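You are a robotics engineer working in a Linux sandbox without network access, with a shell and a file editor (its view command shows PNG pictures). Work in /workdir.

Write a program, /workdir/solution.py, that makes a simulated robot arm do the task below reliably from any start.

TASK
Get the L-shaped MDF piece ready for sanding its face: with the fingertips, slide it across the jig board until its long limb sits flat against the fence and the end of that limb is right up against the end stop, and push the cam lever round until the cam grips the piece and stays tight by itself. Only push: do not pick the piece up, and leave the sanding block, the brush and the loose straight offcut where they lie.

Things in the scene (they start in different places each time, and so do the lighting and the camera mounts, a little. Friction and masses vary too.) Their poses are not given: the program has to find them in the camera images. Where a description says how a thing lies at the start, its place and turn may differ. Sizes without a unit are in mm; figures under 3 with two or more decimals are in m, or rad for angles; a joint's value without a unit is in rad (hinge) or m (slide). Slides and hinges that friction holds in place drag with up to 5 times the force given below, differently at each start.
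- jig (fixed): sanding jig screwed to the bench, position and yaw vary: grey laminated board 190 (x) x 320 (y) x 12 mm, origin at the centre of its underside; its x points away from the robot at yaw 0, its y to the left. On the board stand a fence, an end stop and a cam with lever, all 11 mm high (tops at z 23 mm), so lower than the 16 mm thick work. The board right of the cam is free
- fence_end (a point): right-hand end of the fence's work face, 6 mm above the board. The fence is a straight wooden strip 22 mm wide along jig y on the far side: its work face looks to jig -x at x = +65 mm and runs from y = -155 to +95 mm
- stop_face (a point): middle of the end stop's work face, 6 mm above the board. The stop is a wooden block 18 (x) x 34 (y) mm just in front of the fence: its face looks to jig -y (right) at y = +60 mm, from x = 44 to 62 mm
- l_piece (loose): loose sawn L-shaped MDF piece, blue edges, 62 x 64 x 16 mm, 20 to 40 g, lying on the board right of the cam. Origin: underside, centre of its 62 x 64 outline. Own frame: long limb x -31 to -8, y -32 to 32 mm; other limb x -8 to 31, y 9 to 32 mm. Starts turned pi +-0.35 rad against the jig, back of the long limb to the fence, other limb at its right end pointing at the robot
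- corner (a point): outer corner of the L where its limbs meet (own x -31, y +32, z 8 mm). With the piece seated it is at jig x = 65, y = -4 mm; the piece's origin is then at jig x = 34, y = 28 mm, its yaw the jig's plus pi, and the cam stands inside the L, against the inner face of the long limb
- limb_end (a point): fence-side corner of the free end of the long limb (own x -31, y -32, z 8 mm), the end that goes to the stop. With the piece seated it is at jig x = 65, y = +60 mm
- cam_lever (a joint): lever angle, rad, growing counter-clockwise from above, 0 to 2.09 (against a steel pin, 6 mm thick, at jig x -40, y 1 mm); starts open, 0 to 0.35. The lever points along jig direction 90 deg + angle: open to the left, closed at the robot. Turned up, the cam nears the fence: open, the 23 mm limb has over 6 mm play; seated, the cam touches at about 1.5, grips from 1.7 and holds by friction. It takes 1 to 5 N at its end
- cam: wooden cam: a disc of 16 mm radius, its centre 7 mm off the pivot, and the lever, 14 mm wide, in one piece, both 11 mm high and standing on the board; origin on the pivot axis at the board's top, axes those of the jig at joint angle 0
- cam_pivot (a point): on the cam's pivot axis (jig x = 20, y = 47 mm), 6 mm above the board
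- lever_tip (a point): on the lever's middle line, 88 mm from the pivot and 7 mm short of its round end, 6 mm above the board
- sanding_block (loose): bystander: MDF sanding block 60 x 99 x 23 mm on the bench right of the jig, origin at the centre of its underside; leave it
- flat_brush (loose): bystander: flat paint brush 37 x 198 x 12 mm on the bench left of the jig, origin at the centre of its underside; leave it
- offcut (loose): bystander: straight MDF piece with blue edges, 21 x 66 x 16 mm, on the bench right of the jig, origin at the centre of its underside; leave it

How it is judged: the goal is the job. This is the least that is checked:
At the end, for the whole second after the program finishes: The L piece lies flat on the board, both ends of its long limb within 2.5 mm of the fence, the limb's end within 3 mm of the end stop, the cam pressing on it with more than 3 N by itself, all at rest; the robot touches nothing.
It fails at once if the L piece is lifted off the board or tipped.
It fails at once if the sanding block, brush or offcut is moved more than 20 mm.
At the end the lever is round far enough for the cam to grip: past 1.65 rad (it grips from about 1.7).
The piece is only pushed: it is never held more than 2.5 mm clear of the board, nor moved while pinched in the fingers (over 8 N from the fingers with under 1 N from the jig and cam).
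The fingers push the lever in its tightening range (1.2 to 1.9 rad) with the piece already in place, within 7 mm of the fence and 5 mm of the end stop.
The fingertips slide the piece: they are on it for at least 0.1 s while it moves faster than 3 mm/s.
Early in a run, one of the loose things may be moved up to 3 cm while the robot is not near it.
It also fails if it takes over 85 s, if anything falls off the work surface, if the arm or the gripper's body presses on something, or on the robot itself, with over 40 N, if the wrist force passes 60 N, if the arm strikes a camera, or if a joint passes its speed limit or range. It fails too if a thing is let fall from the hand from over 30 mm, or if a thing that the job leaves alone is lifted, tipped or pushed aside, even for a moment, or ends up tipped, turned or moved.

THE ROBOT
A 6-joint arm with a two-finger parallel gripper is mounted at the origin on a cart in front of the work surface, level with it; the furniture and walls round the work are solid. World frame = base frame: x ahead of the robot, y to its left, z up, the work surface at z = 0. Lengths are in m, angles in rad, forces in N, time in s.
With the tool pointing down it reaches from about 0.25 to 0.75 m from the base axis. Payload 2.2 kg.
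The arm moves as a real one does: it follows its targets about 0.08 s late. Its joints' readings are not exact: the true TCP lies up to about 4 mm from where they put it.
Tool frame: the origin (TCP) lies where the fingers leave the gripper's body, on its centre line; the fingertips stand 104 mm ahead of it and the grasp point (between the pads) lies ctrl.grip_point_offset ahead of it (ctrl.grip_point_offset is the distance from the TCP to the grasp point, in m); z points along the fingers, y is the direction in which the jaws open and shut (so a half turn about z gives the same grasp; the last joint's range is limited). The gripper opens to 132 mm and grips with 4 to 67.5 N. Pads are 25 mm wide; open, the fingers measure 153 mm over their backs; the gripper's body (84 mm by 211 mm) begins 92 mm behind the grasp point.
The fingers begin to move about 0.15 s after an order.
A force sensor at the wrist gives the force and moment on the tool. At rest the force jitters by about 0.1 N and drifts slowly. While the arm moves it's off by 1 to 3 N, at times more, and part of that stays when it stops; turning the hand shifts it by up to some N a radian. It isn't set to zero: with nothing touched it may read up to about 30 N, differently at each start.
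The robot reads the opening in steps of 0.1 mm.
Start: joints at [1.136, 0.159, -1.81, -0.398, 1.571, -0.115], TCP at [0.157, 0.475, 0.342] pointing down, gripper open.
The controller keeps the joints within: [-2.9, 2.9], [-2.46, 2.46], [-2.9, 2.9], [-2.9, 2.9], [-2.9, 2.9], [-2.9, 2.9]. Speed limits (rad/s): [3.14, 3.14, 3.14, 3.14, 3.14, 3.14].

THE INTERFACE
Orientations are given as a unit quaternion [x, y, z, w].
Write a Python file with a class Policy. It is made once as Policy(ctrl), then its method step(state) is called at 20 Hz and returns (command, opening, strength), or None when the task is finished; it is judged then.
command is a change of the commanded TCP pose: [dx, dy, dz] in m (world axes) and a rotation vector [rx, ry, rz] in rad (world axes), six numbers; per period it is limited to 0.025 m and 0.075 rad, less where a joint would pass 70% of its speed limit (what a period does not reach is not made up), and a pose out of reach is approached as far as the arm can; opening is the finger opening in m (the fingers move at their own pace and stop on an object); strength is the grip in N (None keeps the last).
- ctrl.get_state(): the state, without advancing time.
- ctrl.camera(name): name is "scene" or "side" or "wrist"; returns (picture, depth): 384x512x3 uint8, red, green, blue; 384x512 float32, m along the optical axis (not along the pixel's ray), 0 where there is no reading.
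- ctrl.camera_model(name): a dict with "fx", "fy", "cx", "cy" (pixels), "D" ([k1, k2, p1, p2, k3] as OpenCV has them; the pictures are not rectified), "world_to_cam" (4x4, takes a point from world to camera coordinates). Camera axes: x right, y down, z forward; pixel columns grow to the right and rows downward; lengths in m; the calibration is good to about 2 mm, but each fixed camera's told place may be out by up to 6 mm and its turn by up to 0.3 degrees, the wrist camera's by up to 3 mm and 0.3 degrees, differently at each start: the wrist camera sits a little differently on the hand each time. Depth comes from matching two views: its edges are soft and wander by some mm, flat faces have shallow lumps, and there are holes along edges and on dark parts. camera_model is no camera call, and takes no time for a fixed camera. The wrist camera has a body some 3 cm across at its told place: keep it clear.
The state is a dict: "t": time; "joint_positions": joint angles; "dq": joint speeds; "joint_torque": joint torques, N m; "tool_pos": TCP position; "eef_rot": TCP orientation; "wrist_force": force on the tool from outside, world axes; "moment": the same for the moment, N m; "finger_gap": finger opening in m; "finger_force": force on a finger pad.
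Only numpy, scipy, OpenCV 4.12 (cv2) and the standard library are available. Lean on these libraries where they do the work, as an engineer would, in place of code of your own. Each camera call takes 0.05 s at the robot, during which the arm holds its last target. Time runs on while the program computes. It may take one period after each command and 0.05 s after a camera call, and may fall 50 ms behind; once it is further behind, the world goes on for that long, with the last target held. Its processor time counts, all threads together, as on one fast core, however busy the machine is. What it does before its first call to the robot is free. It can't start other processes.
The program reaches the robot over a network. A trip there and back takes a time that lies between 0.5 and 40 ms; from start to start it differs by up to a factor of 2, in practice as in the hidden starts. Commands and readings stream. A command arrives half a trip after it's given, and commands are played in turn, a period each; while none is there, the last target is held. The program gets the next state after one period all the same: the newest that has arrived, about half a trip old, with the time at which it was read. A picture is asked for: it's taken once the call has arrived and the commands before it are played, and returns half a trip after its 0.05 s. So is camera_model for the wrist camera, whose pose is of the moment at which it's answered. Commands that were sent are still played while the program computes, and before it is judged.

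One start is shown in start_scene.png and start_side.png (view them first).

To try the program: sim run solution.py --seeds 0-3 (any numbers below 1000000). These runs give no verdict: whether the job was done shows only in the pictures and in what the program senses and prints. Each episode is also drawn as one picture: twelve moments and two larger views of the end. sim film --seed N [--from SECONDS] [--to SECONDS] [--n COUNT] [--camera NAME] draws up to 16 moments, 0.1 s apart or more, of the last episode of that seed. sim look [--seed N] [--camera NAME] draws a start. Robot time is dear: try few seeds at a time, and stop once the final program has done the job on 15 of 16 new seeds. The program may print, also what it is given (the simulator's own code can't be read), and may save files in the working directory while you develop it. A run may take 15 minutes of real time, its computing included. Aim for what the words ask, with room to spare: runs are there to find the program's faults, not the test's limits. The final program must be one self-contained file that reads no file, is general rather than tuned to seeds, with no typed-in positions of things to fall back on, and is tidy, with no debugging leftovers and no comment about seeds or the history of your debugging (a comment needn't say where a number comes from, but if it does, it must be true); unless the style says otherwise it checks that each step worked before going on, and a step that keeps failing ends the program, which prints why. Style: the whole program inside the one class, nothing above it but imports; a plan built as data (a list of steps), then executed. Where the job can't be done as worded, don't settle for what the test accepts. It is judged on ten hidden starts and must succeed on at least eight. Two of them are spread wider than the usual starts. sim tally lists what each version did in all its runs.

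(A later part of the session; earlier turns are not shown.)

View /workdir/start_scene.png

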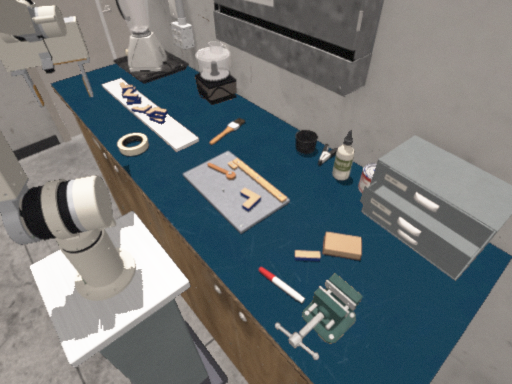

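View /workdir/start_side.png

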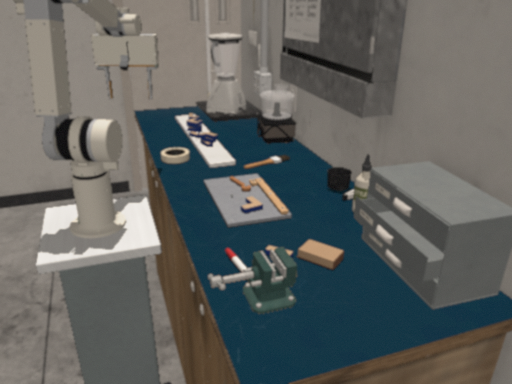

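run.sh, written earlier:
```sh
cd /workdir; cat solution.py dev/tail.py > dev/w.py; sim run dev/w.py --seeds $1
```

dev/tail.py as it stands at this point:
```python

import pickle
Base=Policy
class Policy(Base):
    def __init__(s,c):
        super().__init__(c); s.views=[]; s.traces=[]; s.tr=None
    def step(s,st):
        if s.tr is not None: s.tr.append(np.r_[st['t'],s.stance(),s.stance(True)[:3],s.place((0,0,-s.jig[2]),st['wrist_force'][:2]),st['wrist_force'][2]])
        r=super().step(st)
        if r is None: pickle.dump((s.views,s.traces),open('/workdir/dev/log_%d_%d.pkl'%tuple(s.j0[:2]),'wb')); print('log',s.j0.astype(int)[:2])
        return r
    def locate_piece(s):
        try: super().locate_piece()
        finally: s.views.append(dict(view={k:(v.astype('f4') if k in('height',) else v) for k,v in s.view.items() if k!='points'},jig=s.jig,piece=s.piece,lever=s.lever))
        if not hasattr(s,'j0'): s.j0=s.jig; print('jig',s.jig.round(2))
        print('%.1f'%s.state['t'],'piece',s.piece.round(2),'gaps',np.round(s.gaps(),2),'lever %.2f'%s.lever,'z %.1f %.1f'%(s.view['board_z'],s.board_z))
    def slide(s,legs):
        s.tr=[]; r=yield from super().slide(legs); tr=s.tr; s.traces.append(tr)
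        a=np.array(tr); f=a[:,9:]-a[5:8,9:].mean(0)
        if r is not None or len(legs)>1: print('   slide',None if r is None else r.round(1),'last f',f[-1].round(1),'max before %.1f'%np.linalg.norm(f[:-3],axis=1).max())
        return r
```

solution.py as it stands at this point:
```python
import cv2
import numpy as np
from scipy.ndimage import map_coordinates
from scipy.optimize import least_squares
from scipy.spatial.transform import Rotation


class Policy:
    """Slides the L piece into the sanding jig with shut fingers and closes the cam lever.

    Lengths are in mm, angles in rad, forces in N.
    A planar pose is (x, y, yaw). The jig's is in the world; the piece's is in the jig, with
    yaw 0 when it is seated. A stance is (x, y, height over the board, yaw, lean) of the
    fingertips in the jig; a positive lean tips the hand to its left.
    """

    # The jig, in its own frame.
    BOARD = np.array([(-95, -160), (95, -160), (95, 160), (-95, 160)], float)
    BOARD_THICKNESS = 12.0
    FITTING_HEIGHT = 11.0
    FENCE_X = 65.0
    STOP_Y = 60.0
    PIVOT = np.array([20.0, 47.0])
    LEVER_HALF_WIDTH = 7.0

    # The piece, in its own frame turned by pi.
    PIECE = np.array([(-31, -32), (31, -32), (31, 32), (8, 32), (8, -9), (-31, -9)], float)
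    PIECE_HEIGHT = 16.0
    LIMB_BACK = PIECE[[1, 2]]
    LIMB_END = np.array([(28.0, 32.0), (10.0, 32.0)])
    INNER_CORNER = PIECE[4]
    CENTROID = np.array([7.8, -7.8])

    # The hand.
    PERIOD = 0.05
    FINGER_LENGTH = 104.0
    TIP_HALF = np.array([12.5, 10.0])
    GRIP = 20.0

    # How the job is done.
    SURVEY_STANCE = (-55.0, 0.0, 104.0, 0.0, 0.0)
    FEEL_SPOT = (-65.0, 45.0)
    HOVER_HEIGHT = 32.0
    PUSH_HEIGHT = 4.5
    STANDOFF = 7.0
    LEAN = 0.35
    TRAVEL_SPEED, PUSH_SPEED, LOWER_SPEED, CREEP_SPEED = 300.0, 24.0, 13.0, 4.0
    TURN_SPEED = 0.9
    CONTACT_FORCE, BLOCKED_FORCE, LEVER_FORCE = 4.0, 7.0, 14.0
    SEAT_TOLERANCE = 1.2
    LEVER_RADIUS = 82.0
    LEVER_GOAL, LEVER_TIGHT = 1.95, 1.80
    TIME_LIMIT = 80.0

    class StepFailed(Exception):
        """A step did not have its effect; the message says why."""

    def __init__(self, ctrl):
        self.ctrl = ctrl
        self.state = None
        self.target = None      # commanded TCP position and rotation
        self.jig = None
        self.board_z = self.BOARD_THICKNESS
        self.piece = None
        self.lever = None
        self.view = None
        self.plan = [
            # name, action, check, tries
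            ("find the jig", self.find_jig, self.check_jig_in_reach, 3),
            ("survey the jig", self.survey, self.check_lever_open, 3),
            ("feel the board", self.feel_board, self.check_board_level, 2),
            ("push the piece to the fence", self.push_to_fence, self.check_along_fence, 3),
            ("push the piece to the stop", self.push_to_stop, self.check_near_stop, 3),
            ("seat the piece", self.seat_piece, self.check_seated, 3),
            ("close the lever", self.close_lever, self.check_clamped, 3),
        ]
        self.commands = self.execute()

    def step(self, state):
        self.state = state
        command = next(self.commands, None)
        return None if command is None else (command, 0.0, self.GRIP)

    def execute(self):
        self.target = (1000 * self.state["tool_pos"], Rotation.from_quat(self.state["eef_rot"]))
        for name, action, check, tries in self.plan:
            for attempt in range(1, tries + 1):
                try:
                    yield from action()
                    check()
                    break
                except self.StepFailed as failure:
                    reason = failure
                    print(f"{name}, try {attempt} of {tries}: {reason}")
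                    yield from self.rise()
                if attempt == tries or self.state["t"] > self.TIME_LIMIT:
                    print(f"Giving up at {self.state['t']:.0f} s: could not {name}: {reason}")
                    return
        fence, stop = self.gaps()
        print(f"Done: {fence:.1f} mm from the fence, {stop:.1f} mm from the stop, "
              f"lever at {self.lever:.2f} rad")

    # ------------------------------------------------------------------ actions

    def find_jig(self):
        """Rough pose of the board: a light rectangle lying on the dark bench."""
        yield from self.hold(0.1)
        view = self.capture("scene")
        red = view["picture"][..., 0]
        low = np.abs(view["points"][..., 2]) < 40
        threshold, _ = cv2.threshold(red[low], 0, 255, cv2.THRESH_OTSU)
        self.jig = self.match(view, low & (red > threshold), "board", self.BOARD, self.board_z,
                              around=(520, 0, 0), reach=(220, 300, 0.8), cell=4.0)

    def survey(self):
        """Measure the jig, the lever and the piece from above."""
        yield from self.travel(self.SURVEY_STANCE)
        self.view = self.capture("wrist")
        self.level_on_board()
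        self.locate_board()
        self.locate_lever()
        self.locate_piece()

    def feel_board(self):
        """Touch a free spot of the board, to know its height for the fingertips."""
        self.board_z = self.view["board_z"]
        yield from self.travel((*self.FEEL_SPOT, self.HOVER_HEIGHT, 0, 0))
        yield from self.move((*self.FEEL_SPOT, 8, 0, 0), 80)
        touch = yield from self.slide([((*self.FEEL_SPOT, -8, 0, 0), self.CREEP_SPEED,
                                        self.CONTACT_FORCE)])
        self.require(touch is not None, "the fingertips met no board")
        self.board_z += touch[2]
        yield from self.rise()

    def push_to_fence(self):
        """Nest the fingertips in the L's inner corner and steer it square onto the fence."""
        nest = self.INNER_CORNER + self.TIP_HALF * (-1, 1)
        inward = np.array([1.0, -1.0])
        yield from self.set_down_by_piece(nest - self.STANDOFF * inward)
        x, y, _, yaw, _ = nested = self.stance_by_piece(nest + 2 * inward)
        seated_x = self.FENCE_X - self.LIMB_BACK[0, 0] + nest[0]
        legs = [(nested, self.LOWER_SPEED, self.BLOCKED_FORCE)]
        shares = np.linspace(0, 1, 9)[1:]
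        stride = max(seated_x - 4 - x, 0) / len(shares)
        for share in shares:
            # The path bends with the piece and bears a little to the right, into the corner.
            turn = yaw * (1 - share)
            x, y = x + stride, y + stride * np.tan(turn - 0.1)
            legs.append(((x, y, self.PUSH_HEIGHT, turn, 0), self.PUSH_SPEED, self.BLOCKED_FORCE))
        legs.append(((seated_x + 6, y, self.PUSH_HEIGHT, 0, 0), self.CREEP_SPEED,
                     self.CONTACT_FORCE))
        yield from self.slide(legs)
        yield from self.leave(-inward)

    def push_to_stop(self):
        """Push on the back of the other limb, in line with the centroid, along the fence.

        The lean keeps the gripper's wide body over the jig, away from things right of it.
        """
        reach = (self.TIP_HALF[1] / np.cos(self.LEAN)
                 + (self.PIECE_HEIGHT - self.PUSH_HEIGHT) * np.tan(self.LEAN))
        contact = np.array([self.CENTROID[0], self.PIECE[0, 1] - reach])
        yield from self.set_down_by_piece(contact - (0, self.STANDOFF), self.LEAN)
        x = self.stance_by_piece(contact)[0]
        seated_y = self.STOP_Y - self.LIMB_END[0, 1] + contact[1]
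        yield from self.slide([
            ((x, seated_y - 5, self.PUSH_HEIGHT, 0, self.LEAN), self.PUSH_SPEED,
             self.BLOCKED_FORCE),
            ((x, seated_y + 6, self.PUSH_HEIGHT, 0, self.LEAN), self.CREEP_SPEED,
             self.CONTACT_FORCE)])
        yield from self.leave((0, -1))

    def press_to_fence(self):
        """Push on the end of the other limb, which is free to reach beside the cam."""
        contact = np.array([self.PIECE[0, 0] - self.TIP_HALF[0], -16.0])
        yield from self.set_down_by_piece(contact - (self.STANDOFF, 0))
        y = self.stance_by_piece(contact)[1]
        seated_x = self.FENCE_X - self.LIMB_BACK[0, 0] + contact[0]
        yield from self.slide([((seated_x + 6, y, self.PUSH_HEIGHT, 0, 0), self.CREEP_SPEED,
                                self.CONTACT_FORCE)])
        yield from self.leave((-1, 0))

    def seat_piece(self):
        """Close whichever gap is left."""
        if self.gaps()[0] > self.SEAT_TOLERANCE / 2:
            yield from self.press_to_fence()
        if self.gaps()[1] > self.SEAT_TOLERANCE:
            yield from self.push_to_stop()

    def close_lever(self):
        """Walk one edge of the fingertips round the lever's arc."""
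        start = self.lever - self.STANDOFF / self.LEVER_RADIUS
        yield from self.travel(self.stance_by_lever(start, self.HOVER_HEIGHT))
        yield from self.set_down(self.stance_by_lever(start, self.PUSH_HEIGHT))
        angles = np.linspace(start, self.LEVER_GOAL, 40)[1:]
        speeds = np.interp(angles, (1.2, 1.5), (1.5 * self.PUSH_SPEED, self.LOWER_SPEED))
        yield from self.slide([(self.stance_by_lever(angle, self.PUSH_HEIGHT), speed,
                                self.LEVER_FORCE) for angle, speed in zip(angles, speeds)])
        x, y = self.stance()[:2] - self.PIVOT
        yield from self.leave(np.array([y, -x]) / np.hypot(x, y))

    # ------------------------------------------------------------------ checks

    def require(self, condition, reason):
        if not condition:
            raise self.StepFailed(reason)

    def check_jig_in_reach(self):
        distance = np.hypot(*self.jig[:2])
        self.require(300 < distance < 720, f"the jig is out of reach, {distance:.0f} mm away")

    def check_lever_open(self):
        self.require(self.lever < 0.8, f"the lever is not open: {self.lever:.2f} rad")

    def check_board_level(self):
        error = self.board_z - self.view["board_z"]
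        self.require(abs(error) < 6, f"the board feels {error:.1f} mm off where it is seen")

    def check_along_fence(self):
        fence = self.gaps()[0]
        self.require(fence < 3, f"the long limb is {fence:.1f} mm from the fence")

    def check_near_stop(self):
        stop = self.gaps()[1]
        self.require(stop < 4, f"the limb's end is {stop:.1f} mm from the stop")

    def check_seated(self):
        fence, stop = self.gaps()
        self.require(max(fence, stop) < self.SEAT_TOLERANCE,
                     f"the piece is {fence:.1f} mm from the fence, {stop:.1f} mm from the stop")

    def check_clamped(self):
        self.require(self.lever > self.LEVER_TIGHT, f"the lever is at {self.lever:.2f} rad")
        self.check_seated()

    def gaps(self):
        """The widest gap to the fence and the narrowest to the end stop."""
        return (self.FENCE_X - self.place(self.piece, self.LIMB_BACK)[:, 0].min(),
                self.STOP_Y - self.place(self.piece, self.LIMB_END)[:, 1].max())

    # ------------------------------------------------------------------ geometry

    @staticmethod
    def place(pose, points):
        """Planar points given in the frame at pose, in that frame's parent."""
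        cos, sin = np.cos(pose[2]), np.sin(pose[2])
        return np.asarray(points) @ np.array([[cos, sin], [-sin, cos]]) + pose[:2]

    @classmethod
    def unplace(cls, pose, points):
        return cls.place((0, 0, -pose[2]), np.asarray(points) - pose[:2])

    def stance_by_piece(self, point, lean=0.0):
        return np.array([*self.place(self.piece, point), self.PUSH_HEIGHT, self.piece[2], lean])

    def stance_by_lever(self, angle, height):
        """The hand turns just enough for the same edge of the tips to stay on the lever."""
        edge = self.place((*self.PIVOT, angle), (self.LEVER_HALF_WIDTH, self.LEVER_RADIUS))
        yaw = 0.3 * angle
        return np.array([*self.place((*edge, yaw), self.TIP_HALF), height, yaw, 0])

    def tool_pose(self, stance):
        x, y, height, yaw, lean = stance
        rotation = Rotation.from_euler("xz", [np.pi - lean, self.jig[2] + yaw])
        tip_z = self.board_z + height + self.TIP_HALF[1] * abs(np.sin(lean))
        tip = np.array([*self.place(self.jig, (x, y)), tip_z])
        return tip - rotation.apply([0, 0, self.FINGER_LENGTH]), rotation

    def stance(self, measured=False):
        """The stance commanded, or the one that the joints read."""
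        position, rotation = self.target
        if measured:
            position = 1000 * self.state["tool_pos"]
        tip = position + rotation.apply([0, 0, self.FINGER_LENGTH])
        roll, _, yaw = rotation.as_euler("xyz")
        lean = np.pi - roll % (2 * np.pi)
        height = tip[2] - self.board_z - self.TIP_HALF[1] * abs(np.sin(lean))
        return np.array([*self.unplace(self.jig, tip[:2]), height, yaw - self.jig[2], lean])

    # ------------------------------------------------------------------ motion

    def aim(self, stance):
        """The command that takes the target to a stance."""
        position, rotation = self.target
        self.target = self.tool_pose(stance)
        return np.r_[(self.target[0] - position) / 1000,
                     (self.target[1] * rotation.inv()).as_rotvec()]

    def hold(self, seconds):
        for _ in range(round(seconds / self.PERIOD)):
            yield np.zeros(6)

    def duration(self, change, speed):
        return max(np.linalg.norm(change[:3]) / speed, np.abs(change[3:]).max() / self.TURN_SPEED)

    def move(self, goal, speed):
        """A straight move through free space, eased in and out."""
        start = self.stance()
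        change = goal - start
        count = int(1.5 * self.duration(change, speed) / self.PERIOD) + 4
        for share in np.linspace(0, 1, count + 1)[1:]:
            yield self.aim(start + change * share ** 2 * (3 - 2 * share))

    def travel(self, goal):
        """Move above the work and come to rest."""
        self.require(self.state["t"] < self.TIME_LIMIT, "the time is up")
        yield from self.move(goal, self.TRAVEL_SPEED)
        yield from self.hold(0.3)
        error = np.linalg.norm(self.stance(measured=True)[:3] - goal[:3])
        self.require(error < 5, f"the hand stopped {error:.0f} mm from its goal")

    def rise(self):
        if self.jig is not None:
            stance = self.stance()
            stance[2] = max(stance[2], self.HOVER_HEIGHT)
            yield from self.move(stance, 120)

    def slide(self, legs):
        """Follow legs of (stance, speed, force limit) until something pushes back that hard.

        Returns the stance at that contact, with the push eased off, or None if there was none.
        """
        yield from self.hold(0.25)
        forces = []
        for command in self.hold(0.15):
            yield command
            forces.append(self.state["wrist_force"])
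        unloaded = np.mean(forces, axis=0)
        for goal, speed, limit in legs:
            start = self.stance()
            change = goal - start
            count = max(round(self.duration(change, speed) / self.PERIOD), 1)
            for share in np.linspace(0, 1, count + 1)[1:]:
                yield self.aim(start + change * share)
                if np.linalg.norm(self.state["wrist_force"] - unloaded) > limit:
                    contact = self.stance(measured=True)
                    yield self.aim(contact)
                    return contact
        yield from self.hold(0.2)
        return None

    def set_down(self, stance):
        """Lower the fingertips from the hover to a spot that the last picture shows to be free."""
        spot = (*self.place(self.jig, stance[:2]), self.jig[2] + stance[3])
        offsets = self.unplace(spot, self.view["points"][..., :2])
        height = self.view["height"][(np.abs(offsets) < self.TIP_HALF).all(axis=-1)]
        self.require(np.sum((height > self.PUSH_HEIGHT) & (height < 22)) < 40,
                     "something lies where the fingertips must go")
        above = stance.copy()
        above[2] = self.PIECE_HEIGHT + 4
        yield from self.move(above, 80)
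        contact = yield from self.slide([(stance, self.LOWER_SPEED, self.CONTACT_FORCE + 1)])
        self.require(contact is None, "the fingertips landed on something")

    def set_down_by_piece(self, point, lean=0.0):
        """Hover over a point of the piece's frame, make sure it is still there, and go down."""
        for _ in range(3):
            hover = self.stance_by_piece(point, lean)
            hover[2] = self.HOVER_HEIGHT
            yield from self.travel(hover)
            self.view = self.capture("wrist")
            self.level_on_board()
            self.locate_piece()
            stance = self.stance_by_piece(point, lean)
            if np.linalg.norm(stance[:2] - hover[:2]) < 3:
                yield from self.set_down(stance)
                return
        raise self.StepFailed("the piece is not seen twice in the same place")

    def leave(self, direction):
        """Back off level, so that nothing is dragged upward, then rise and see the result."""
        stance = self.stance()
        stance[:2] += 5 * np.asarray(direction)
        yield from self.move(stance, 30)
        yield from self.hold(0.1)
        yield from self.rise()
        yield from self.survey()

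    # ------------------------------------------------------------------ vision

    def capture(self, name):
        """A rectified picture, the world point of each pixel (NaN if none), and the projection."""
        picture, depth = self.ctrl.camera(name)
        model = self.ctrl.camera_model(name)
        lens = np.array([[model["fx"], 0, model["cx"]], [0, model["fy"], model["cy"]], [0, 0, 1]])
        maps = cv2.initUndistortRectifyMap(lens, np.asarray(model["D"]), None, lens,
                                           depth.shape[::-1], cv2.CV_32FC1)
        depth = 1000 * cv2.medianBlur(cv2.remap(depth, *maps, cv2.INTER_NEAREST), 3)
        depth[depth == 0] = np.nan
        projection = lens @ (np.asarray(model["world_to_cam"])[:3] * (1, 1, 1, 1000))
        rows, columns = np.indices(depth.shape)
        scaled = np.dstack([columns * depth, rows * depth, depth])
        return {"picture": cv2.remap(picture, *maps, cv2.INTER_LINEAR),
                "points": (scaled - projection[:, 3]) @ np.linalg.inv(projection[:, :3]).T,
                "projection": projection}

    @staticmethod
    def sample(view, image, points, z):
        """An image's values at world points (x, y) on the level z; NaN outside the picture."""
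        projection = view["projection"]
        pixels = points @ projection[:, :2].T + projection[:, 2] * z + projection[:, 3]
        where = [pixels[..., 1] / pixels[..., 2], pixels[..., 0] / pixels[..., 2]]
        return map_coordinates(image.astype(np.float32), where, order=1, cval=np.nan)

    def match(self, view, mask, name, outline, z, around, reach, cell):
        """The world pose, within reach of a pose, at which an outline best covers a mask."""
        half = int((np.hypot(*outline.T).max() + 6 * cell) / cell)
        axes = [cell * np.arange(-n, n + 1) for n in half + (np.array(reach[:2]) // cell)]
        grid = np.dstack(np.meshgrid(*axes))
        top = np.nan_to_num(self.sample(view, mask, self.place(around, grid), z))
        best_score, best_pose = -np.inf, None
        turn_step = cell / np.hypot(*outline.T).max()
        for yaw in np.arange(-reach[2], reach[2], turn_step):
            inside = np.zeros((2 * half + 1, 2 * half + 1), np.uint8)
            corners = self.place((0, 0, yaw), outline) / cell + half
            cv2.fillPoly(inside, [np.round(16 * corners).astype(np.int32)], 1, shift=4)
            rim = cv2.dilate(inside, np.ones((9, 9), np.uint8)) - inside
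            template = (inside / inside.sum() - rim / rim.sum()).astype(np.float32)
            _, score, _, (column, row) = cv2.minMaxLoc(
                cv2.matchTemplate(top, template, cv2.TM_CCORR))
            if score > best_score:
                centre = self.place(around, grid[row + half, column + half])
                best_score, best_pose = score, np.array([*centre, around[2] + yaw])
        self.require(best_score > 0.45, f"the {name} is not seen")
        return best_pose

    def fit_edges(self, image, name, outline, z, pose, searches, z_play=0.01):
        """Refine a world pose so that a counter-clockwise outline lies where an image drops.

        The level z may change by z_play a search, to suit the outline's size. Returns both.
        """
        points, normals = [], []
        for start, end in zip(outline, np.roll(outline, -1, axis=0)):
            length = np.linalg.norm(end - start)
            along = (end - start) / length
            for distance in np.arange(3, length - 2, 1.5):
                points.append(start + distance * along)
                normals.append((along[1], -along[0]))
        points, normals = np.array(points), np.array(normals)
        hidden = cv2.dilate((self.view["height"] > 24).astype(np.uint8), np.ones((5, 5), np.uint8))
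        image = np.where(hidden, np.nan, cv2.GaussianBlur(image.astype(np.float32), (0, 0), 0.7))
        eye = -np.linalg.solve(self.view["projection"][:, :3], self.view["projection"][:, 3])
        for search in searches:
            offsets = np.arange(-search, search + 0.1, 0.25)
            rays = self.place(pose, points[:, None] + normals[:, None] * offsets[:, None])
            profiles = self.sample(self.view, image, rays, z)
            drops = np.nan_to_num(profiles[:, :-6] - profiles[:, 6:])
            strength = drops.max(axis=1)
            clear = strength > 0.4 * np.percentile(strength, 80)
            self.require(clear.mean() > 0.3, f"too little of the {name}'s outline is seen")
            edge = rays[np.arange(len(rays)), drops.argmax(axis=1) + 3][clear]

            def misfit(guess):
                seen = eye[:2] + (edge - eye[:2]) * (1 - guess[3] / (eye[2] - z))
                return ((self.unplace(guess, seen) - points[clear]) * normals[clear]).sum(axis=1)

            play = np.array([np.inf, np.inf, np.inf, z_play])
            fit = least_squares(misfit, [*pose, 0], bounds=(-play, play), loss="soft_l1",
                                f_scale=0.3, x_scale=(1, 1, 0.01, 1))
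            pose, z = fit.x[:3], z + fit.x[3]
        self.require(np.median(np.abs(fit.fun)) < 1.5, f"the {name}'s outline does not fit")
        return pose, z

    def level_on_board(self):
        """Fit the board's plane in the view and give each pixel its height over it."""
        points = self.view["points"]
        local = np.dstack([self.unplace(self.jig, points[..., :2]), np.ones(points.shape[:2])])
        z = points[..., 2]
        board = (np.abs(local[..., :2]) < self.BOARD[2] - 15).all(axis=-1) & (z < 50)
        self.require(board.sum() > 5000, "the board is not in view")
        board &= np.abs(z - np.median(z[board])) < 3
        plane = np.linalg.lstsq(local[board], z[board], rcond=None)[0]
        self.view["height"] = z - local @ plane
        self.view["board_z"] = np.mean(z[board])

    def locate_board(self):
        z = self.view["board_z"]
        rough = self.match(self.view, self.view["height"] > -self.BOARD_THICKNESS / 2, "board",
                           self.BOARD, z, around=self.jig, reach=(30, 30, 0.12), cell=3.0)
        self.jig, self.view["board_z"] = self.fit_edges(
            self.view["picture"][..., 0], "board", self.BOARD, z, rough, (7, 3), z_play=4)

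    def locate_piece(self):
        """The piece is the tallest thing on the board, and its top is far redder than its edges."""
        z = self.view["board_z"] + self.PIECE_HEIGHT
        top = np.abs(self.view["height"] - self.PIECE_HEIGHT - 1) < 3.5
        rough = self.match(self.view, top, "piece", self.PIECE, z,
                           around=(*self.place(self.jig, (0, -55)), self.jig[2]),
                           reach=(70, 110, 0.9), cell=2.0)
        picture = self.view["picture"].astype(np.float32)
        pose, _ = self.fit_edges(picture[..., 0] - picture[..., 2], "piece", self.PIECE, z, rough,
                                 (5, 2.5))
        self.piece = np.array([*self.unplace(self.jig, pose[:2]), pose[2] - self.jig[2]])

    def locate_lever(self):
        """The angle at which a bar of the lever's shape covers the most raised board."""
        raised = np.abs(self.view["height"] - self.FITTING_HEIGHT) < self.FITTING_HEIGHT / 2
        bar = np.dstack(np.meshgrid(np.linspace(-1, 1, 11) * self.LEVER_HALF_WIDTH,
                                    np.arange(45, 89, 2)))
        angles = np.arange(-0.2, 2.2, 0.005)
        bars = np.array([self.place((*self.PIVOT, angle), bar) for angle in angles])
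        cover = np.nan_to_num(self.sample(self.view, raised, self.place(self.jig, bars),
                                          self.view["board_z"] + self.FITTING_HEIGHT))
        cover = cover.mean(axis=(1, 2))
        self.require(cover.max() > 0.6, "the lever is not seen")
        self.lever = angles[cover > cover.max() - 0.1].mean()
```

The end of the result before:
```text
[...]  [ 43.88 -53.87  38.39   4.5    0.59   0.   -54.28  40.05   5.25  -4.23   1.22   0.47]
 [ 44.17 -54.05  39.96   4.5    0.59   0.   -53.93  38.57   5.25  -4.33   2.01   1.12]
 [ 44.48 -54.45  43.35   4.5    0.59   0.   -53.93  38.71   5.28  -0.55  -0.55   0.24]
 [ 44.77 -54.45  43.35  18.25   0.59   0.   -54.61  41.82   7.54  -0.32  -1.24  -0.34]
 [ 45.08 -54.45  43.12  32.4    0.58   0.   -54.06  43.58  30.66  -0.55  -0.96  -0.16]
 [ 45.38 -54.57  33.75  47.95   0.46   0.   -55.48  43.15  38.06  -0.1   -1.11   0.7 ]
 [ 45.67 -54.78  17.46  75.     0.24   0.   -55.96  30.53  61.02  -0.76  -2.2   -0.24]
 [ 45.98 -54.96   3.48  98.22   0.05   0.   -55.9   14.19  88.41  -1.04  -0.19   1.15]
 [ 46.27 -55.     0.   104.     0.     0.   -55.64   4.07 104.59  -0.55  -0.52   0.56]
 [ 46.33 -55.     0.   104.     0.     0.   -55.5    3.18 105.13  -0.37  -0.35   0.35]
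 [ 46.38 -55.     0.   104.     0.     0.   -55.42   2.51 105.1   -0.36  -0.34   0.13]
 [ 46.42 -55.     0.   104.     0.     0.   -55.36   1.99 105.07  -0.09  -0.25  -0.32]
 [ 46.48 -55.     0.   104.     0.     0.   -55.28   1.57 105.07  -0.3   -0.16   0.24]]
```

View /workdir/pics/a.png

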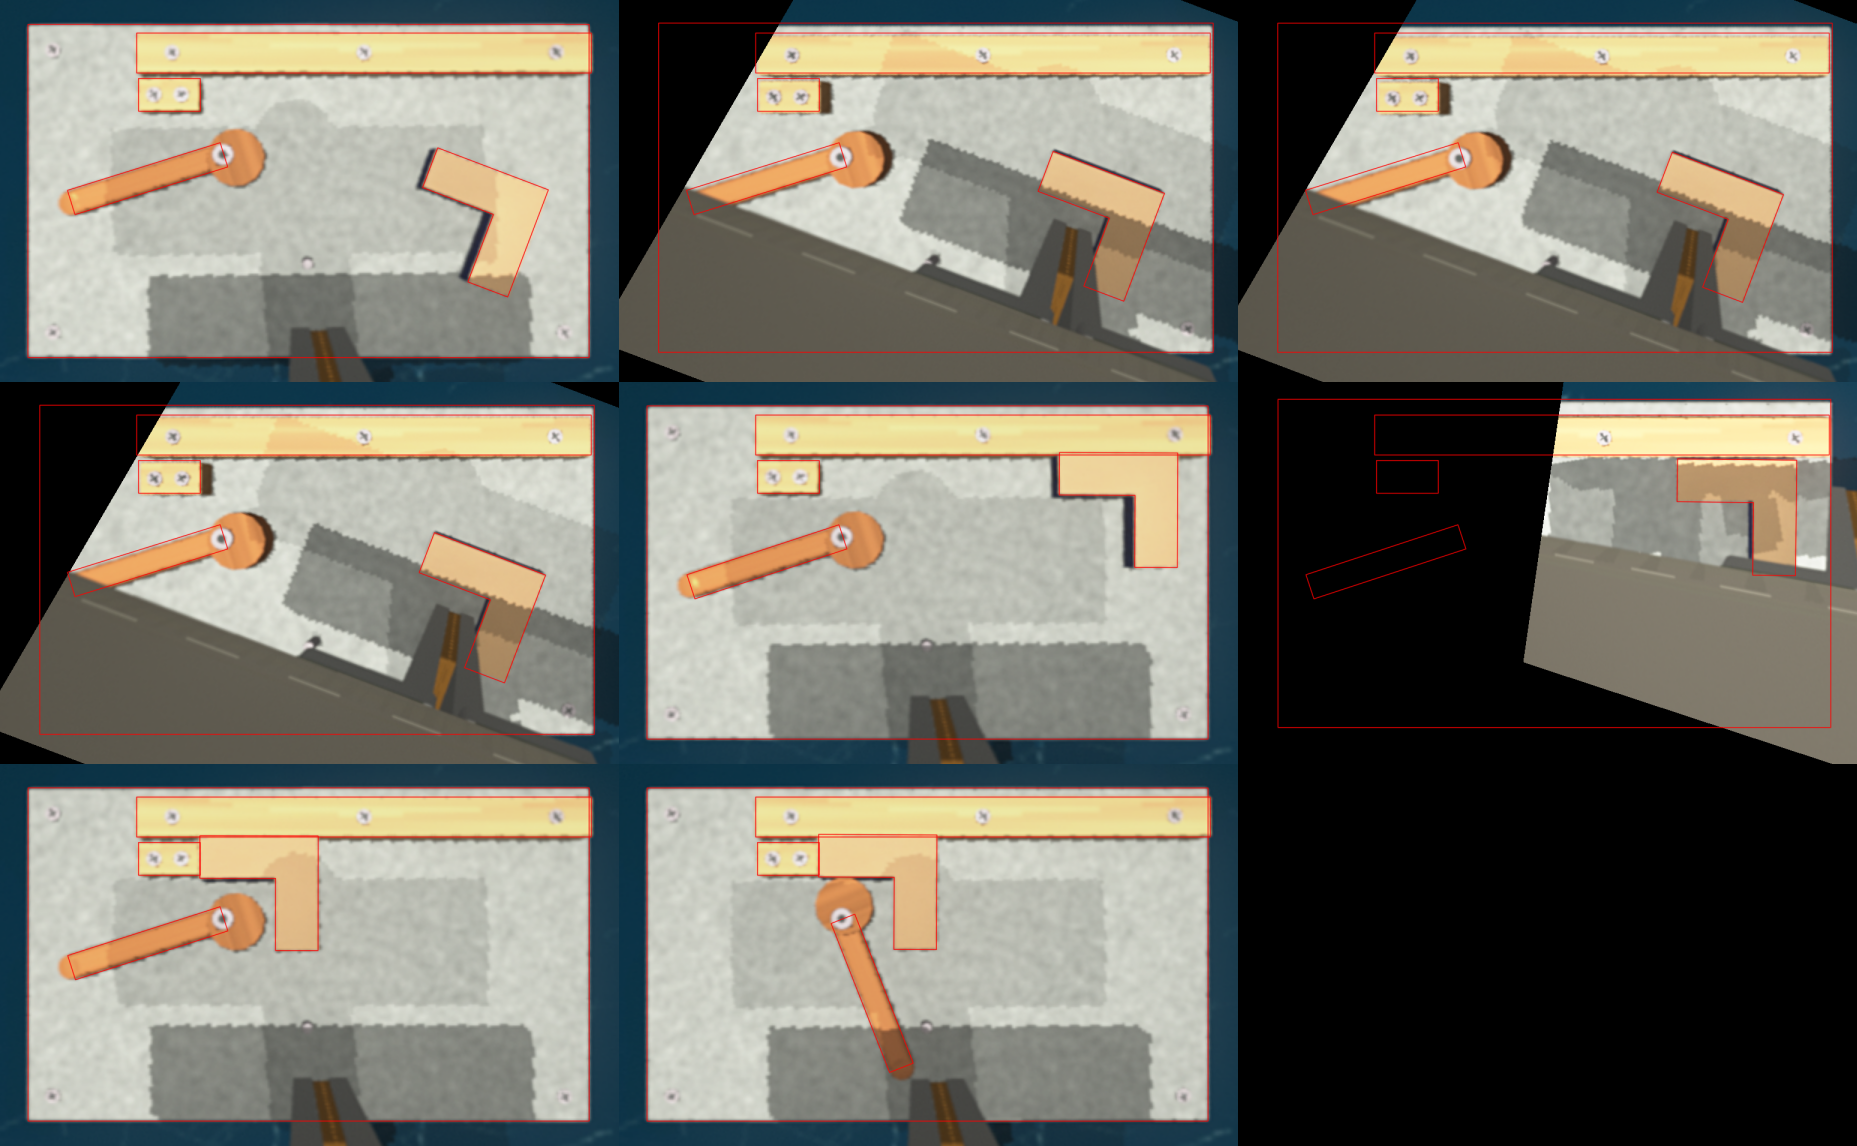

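```bash
cd /workdir; python3 - <<'E'
s=open('solution.py').read()
def rep(a,b):
    global s
    assert s.count(a)==1,a
    s=s.replace(a,b)
rep('''        self.view = None
''','''        self.view = None
        self.clutter = None     # jig points of things beside the board that reach above it
''')
rep('''        self.locate_lever()
        self.locate_piece()
''','''        self.locate_clutter()
        self.locate_lever()
        self.locate_piece()
''')
rep('''        """Lower the fingertips from the hover to a spot that the last picture shows to be free."""
        spot = (*self.place(self.jig, stance[:2]), self.jig[2] + stance[3])
        offsets = self.unplace(spot, self.view["points"][..., :2])
        height = self.view["height"][(np.abs(offsets) < self.TIP_HALF).all(axis=-1)]
        self.require(np.sum((height > self.PUSH_HEIGHT) & (height < 22)) < 40,
                     "something lies where the fingertips must go")
''','''        """Lower the fingertips from the hover, gently once they are level with the work."""
        offsets = self.unplace(stance[[0, 1, 3]], self.clutter)
        self.require((np.abs(offsets) < self.TIP_HALF).all(axis=1).sum() < 25,
                     "something lies where the fingertips must go")
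''')
rep('''    def locate_piece(self):
''','''    def locate_clutter(self):
        height = self.view["height"]
        raised = (height > self.PUSH_HEIGHT) & (height < self.HOVER_HEIGHT)
        points = self.unplace(self.jig, self.view["points"][raised][:, :2])
        self.clutter = points[(np.abs(points) > self.BOARD[2]).any(axis=1)]

    def locate_piece(self):
''')
rep('''        for share in shares:
            # The path bends with the piece and bears a little to the right, into the corner.
            turn = yaw * (1 - share)
            x, y = x + stride, y + stride * np.tan(turn - 0.1)
''','''        rightmost = min(y, self.BOARD[0, 1] - self.PIECE[0, 1] + nest[1] + 10)
        for share in shares:
            # The path bends with the piece and bears a little to the right, into the corner,
            # as long as that keeps the piece well on the board.
            turn = yaw * (1 - share)
            x, y = x + stride, max(y + stride * np.tan(turn - 0.1), rightmost)
''')
rep('''        reach = (self.TIP_HALF[1] / np.cos''','''        if self.gaps()[0] > self.GUIDE_TOLERANCE:
            yield from self.press_to_fence()
        reach = (self.TIP_HALF[1] / np.cos''')
rep("self.require(fence < 3, f","self.require(fence < self.GUIDE_TOLERANCE,\n                     f")
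rep("self.require(stop < 4, f","self.require(stop < self.GUIDE_TOLERANCE, f")
rep("    SEAT_TOLERANCE = 1.2\n","    GUIDE_TOLERANCE, SEAT_TOLERANCE = 3.0, 1.5\n")
rep("    TURN_SPEED = 0.9\n","    SLIDE_ACCELERATION = 40.0\n    TURN_SPEED = 0.9\n")
rep('''        for goal, speed, limit in legs:
            start = self.stance()
            change = goal - start
            count = max(round(self.duration(change, speed) / self.PERIOD), 1)
            for share in np.linspace(0, 1, count + 1)[1:]:
                yield self.aim(start + change * share)
''','''        speed = self.CREEP_SPEED
        for goal, top_speed, limit in legs:
            start = self.stance()
            change = goal - start
            share = 0.0
            while share < 1:
                speed = min(speed + self.SLIDE_ACCELERATION * self.PERIOD, top_speed)
                share += self.PERIOD / max(self.duration(change, speed), self.PERIOD)
                yield self.aim(start + change * min(share, 1))
''')
rep("angles = np.linspace(start, self.LEVER_GOAL, 40)[1:]","angles = np.linspace(start, self.LEVER_GOAL, 16)[1:]")
open('solution.py','w').write(s)
t=open('dev/tail.py').read()
t=t.replace("tr=s.tr; s.traces","tr=s.tr; s.tr=None; s.traces").replace("'max before %.1f'%np.linalg.norm(f[:-3],axis=1).max())","'max before %.1f'%np.linalg.norm(f[:-3],axis=1).max(),'h %.1f..%.1f'%(a[:,8].min(),a[:,8].max()))").replace("import pickle","import pickle\nnp.set_printoptions(suppress=True)")
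open('dev/tail.py','w').write(t)
E
bash dev/run.sh 5-8
```

```text
seed 5: ran (50.9 s, 0.7 s of it while the program computed)
  peaks (forces smoothed over 0.04 s; joint_speed as a share of its limit): {'wrist_N': 11.6, 'joint_speed': 0.26}
  printed:
    jig [490.09   0.13  -0.09]
    3.5 piece [ -28.36 -104.53   -0.36] gaps [ 75.77 138.18] lever 0.02 z 8.0 12.0
       slide [-65.   45.2   2.4  -0.    0. ] last f [-6.7 -0.5 11.4] max before 1.0 h 2.4..10.7
    9.3 piece [ -29.58 -105.2    -0.37] gaps [ 77.1 138.9] lever 0.02 z 9.0 10.4
       slide [  27.2 -116.8    5.3   -0.     0. ] last f [-5.8  0.3  5.5] max before 1.5 h 5.1..5.4
    19.0 piece [  33.78 -120.27   -0.01] gaps [  0.54 148.37] lever 0.02 z 8.2 10.4
    20.8 piece [  33.26 -119.6    -0.01] gaps [  1.15 147.73] lever 0.02 z 9.4 10.4
       slide [ 40.6 -15.9   5.3   0.    0.4] last f [-0.5 -5.2  1.4] max before 3.1 h 3.4..5.4
    34.5 piece [33.93 27.43 -0.  ] gaps [0.16 0.6 ] lever 0.02 z 7.8 10.4
       slide None last f [-0.1  5.5 -1.1] max before 6.6 h 2.2..5.7
    49.3 piece [34.64 27.65 -0.01] gaps [-0.3   0.46] lever 1.97 z 7.9 10.4
    Done: -0.3 mm from the fence, 0.5 mm from the stop, lever at 1.97 rad
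    log [490   0]
seed 6: ran (59.73 s, 0.81 s of it while the program computed)
  peaks (forces smoothed over 0.04 s; joint_speed as a share of its limit): {'wrist_N': 8.59, 'joint_speed': 0.24}
  printed:
    jig [ 551.78 -112.14   -0.05]
    4.2 piece [-43.82 -87.73  -0.24] gaps [ 86.29 119.02] lever 0.24 z 10.5 12.0
       slide [-64.7  45.2  -0.4  -0.    0. ] last f [-3.3  0.4  7.4] max before 0.7 h -0.4..9.8
    10.6 piece [-44.61 -87.14  -0.24] gaps [ 87.18 118.47] lever 0.24 z 11.6 10.1
       slide [  29.7 -102.5    5.3   -0.     0. ] last f [-5.2  1.1  4.5] max before 1.5 h 4.7..5.4
    21.3 piece [  34.59 -105.52   -0.01] gaps [ -0.35 133.6 ] lever 0.24 z 10.2 10.1
    23.0 piece [  33.   -104.73   -0.01] gaps [  1.34 132.83] lever 0.24 z 12.0 10.1
       slide [ 40.3 -16.6   5.5  -0.    0.4] last f [-0.5 -5.   0. ] max before 3.3 h 2.3..5.9
    35.9 piece [32.26 27.66 -0.01] gaps [2.01 0.43] lever 0.24 z 10.3 10.1
    37.0 piece [33.02 28.04 -0.  ] gaps [ 1.03 -0.03] lever 0.24 z 12.1 10.1
       slide [-8.5 12.4  5.3 -0.   0. ] last f [-7.1  0.7  6.6] max before 1.5 h 4.6..5.4
    44.2 piece [34.68 27.65 -0.01] gaps [-0.45  0.42] lever 0.23 z 10.4 10.1
       slide None last f [-4.3  4.6 -1.6] max before 7.4 h 1.9..6.1
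    58.2 piece [34.68 27.68 -0.01] gaps [-0.47  0.39] lever 1.95 z 10.6 10.1
    Done: -0.5 mm from the fence, 0.4 mm from the stop, lever at 1.95 rad
    log [ 551 -112]
seed 7: ran (46.95 s, 0.72 s of it while the program computed)
  peaks (forces smoothed over 0.04 s; joint_speed as a share of its limit): {'wrist_N': 11.67, 'joint_speed': 0.33}
  printed:
    jig [551.15  55.16  -0.1 ]
    3.5 piece [-11.42 -58.71   0.52] gaps [65.57 77.  ] lever 0.28 z 9.4 12.0
       slide [-64.9  45.2   0.7  -0.    0. ] last f [-6.5 -1.5 10.3] max before 1.1 h 0.7..10.4
    9.8 piece [-12.42 -59.65   0.52] gaps [66.34 77.98] lever 0.28 z 10.0 10.0
       slide [ 30.  -55.8   5.3  -0.    0. ] last f [-6.1 -0.7  4.9] max before 2.1 h 4.8..5.4
    19.2 piece [ 34.39 -56.85  -0.01] gaps [-0.19 84.91] lever 0.28 z 9.3 10.0
    20.8 piece [ 33.69 -56.96  -0.01] gaps [ 0.64 85.06] lever 0.28 z 11.1 10.0
       slide [ 41.1 -18.    5.3  -0.    0.4] last f [-0.7 -4.8  0.7] max before 2.8 h 4.1..6.0
    31.3 piece [33.92 27.79  0.  ] gaps [0.22 0.09] lever 0.28 z 9.0 10.0
       slide None last f [-4.4  3.9  0.8] max before 6.9 h 1.6..5.8
    45.4 piece [34.34 27.99 -0.01] gaps [0.07 0.14] lever 1.94 z 9.4 10.0
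    Done: 0.1 mm from the fence, 0.1 mm from the stop, lever at 1.94 rad
    log [551  55]
seed 8: ran (50.03 s, 0.65 s of it while the program computed)
  peaks (forces smoothed over 0.04 s; joint_speed as a share of its limit): {'wrist_N': 7.67, 'joint_speed': 0.24}
  printed:
    jig [504.19  94.99   0.12]
    3.3 piece [-19.02 -85.13  -0.43] gaps [ 69.38 120.31] lever 0.04 z 9.7 12.0
       slide [-64.7  45.2   0.6   0.    0. ] last f [-4.4  0.1  8.6] max before 1.1 h 0.6..10.4
    9.5 piece [-19.24 -84.11  -0.44] gaps [ 69.85 119.44] lever 0.04 z 10.1 10.3
       slide [ 30.4 -98.2   5.3   0.    0. ] last f [-6.1 -0.2  5.5] max before 2.1 h 5.1..5.5
    19.5 piece [  34.29 -100.2     0.  ] gaps [ -0.27 128.18] lever 0.05 z 9.5 10.3
    21.2 piece [ 33.69 -99.53  -0.01] gaps [  0.62 127.63] lever 0.05 z 9.8 10.3
       slide [ 41.2 -17.3   5.4   0.    0.4] last f [-0.3 -5.6  0.4] max before 3.0 h 3.3..5.4
    33.7 piece [33.77 27.64 -0.01] gaps [0.43 0.42] lever 0.04 z 9.3 10.3
       slide None last f [-0.4  1.1  1.3] max before 4.0 h 2.1..5.7
    48.5 piece [34.45 27.8  -0.01] gaps [-0.18  0.28] lever 1.94 z 9.5 10.3
    Done: -0.2 mm from the fence, 0.3 mm from the stop, lever at 1.94 rad
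    log [504  94]
seed 5 drawn, picture: /workdir/pics/film_11_5.png
seed 6 drawn, picture: /workdir/pics/film_11_6.png
seed 7 drawn, picture: /workdir/pics/film_11_7.png
seed 8 drawn, picture: /workdir/pics/film_11_8.png
4 run
```

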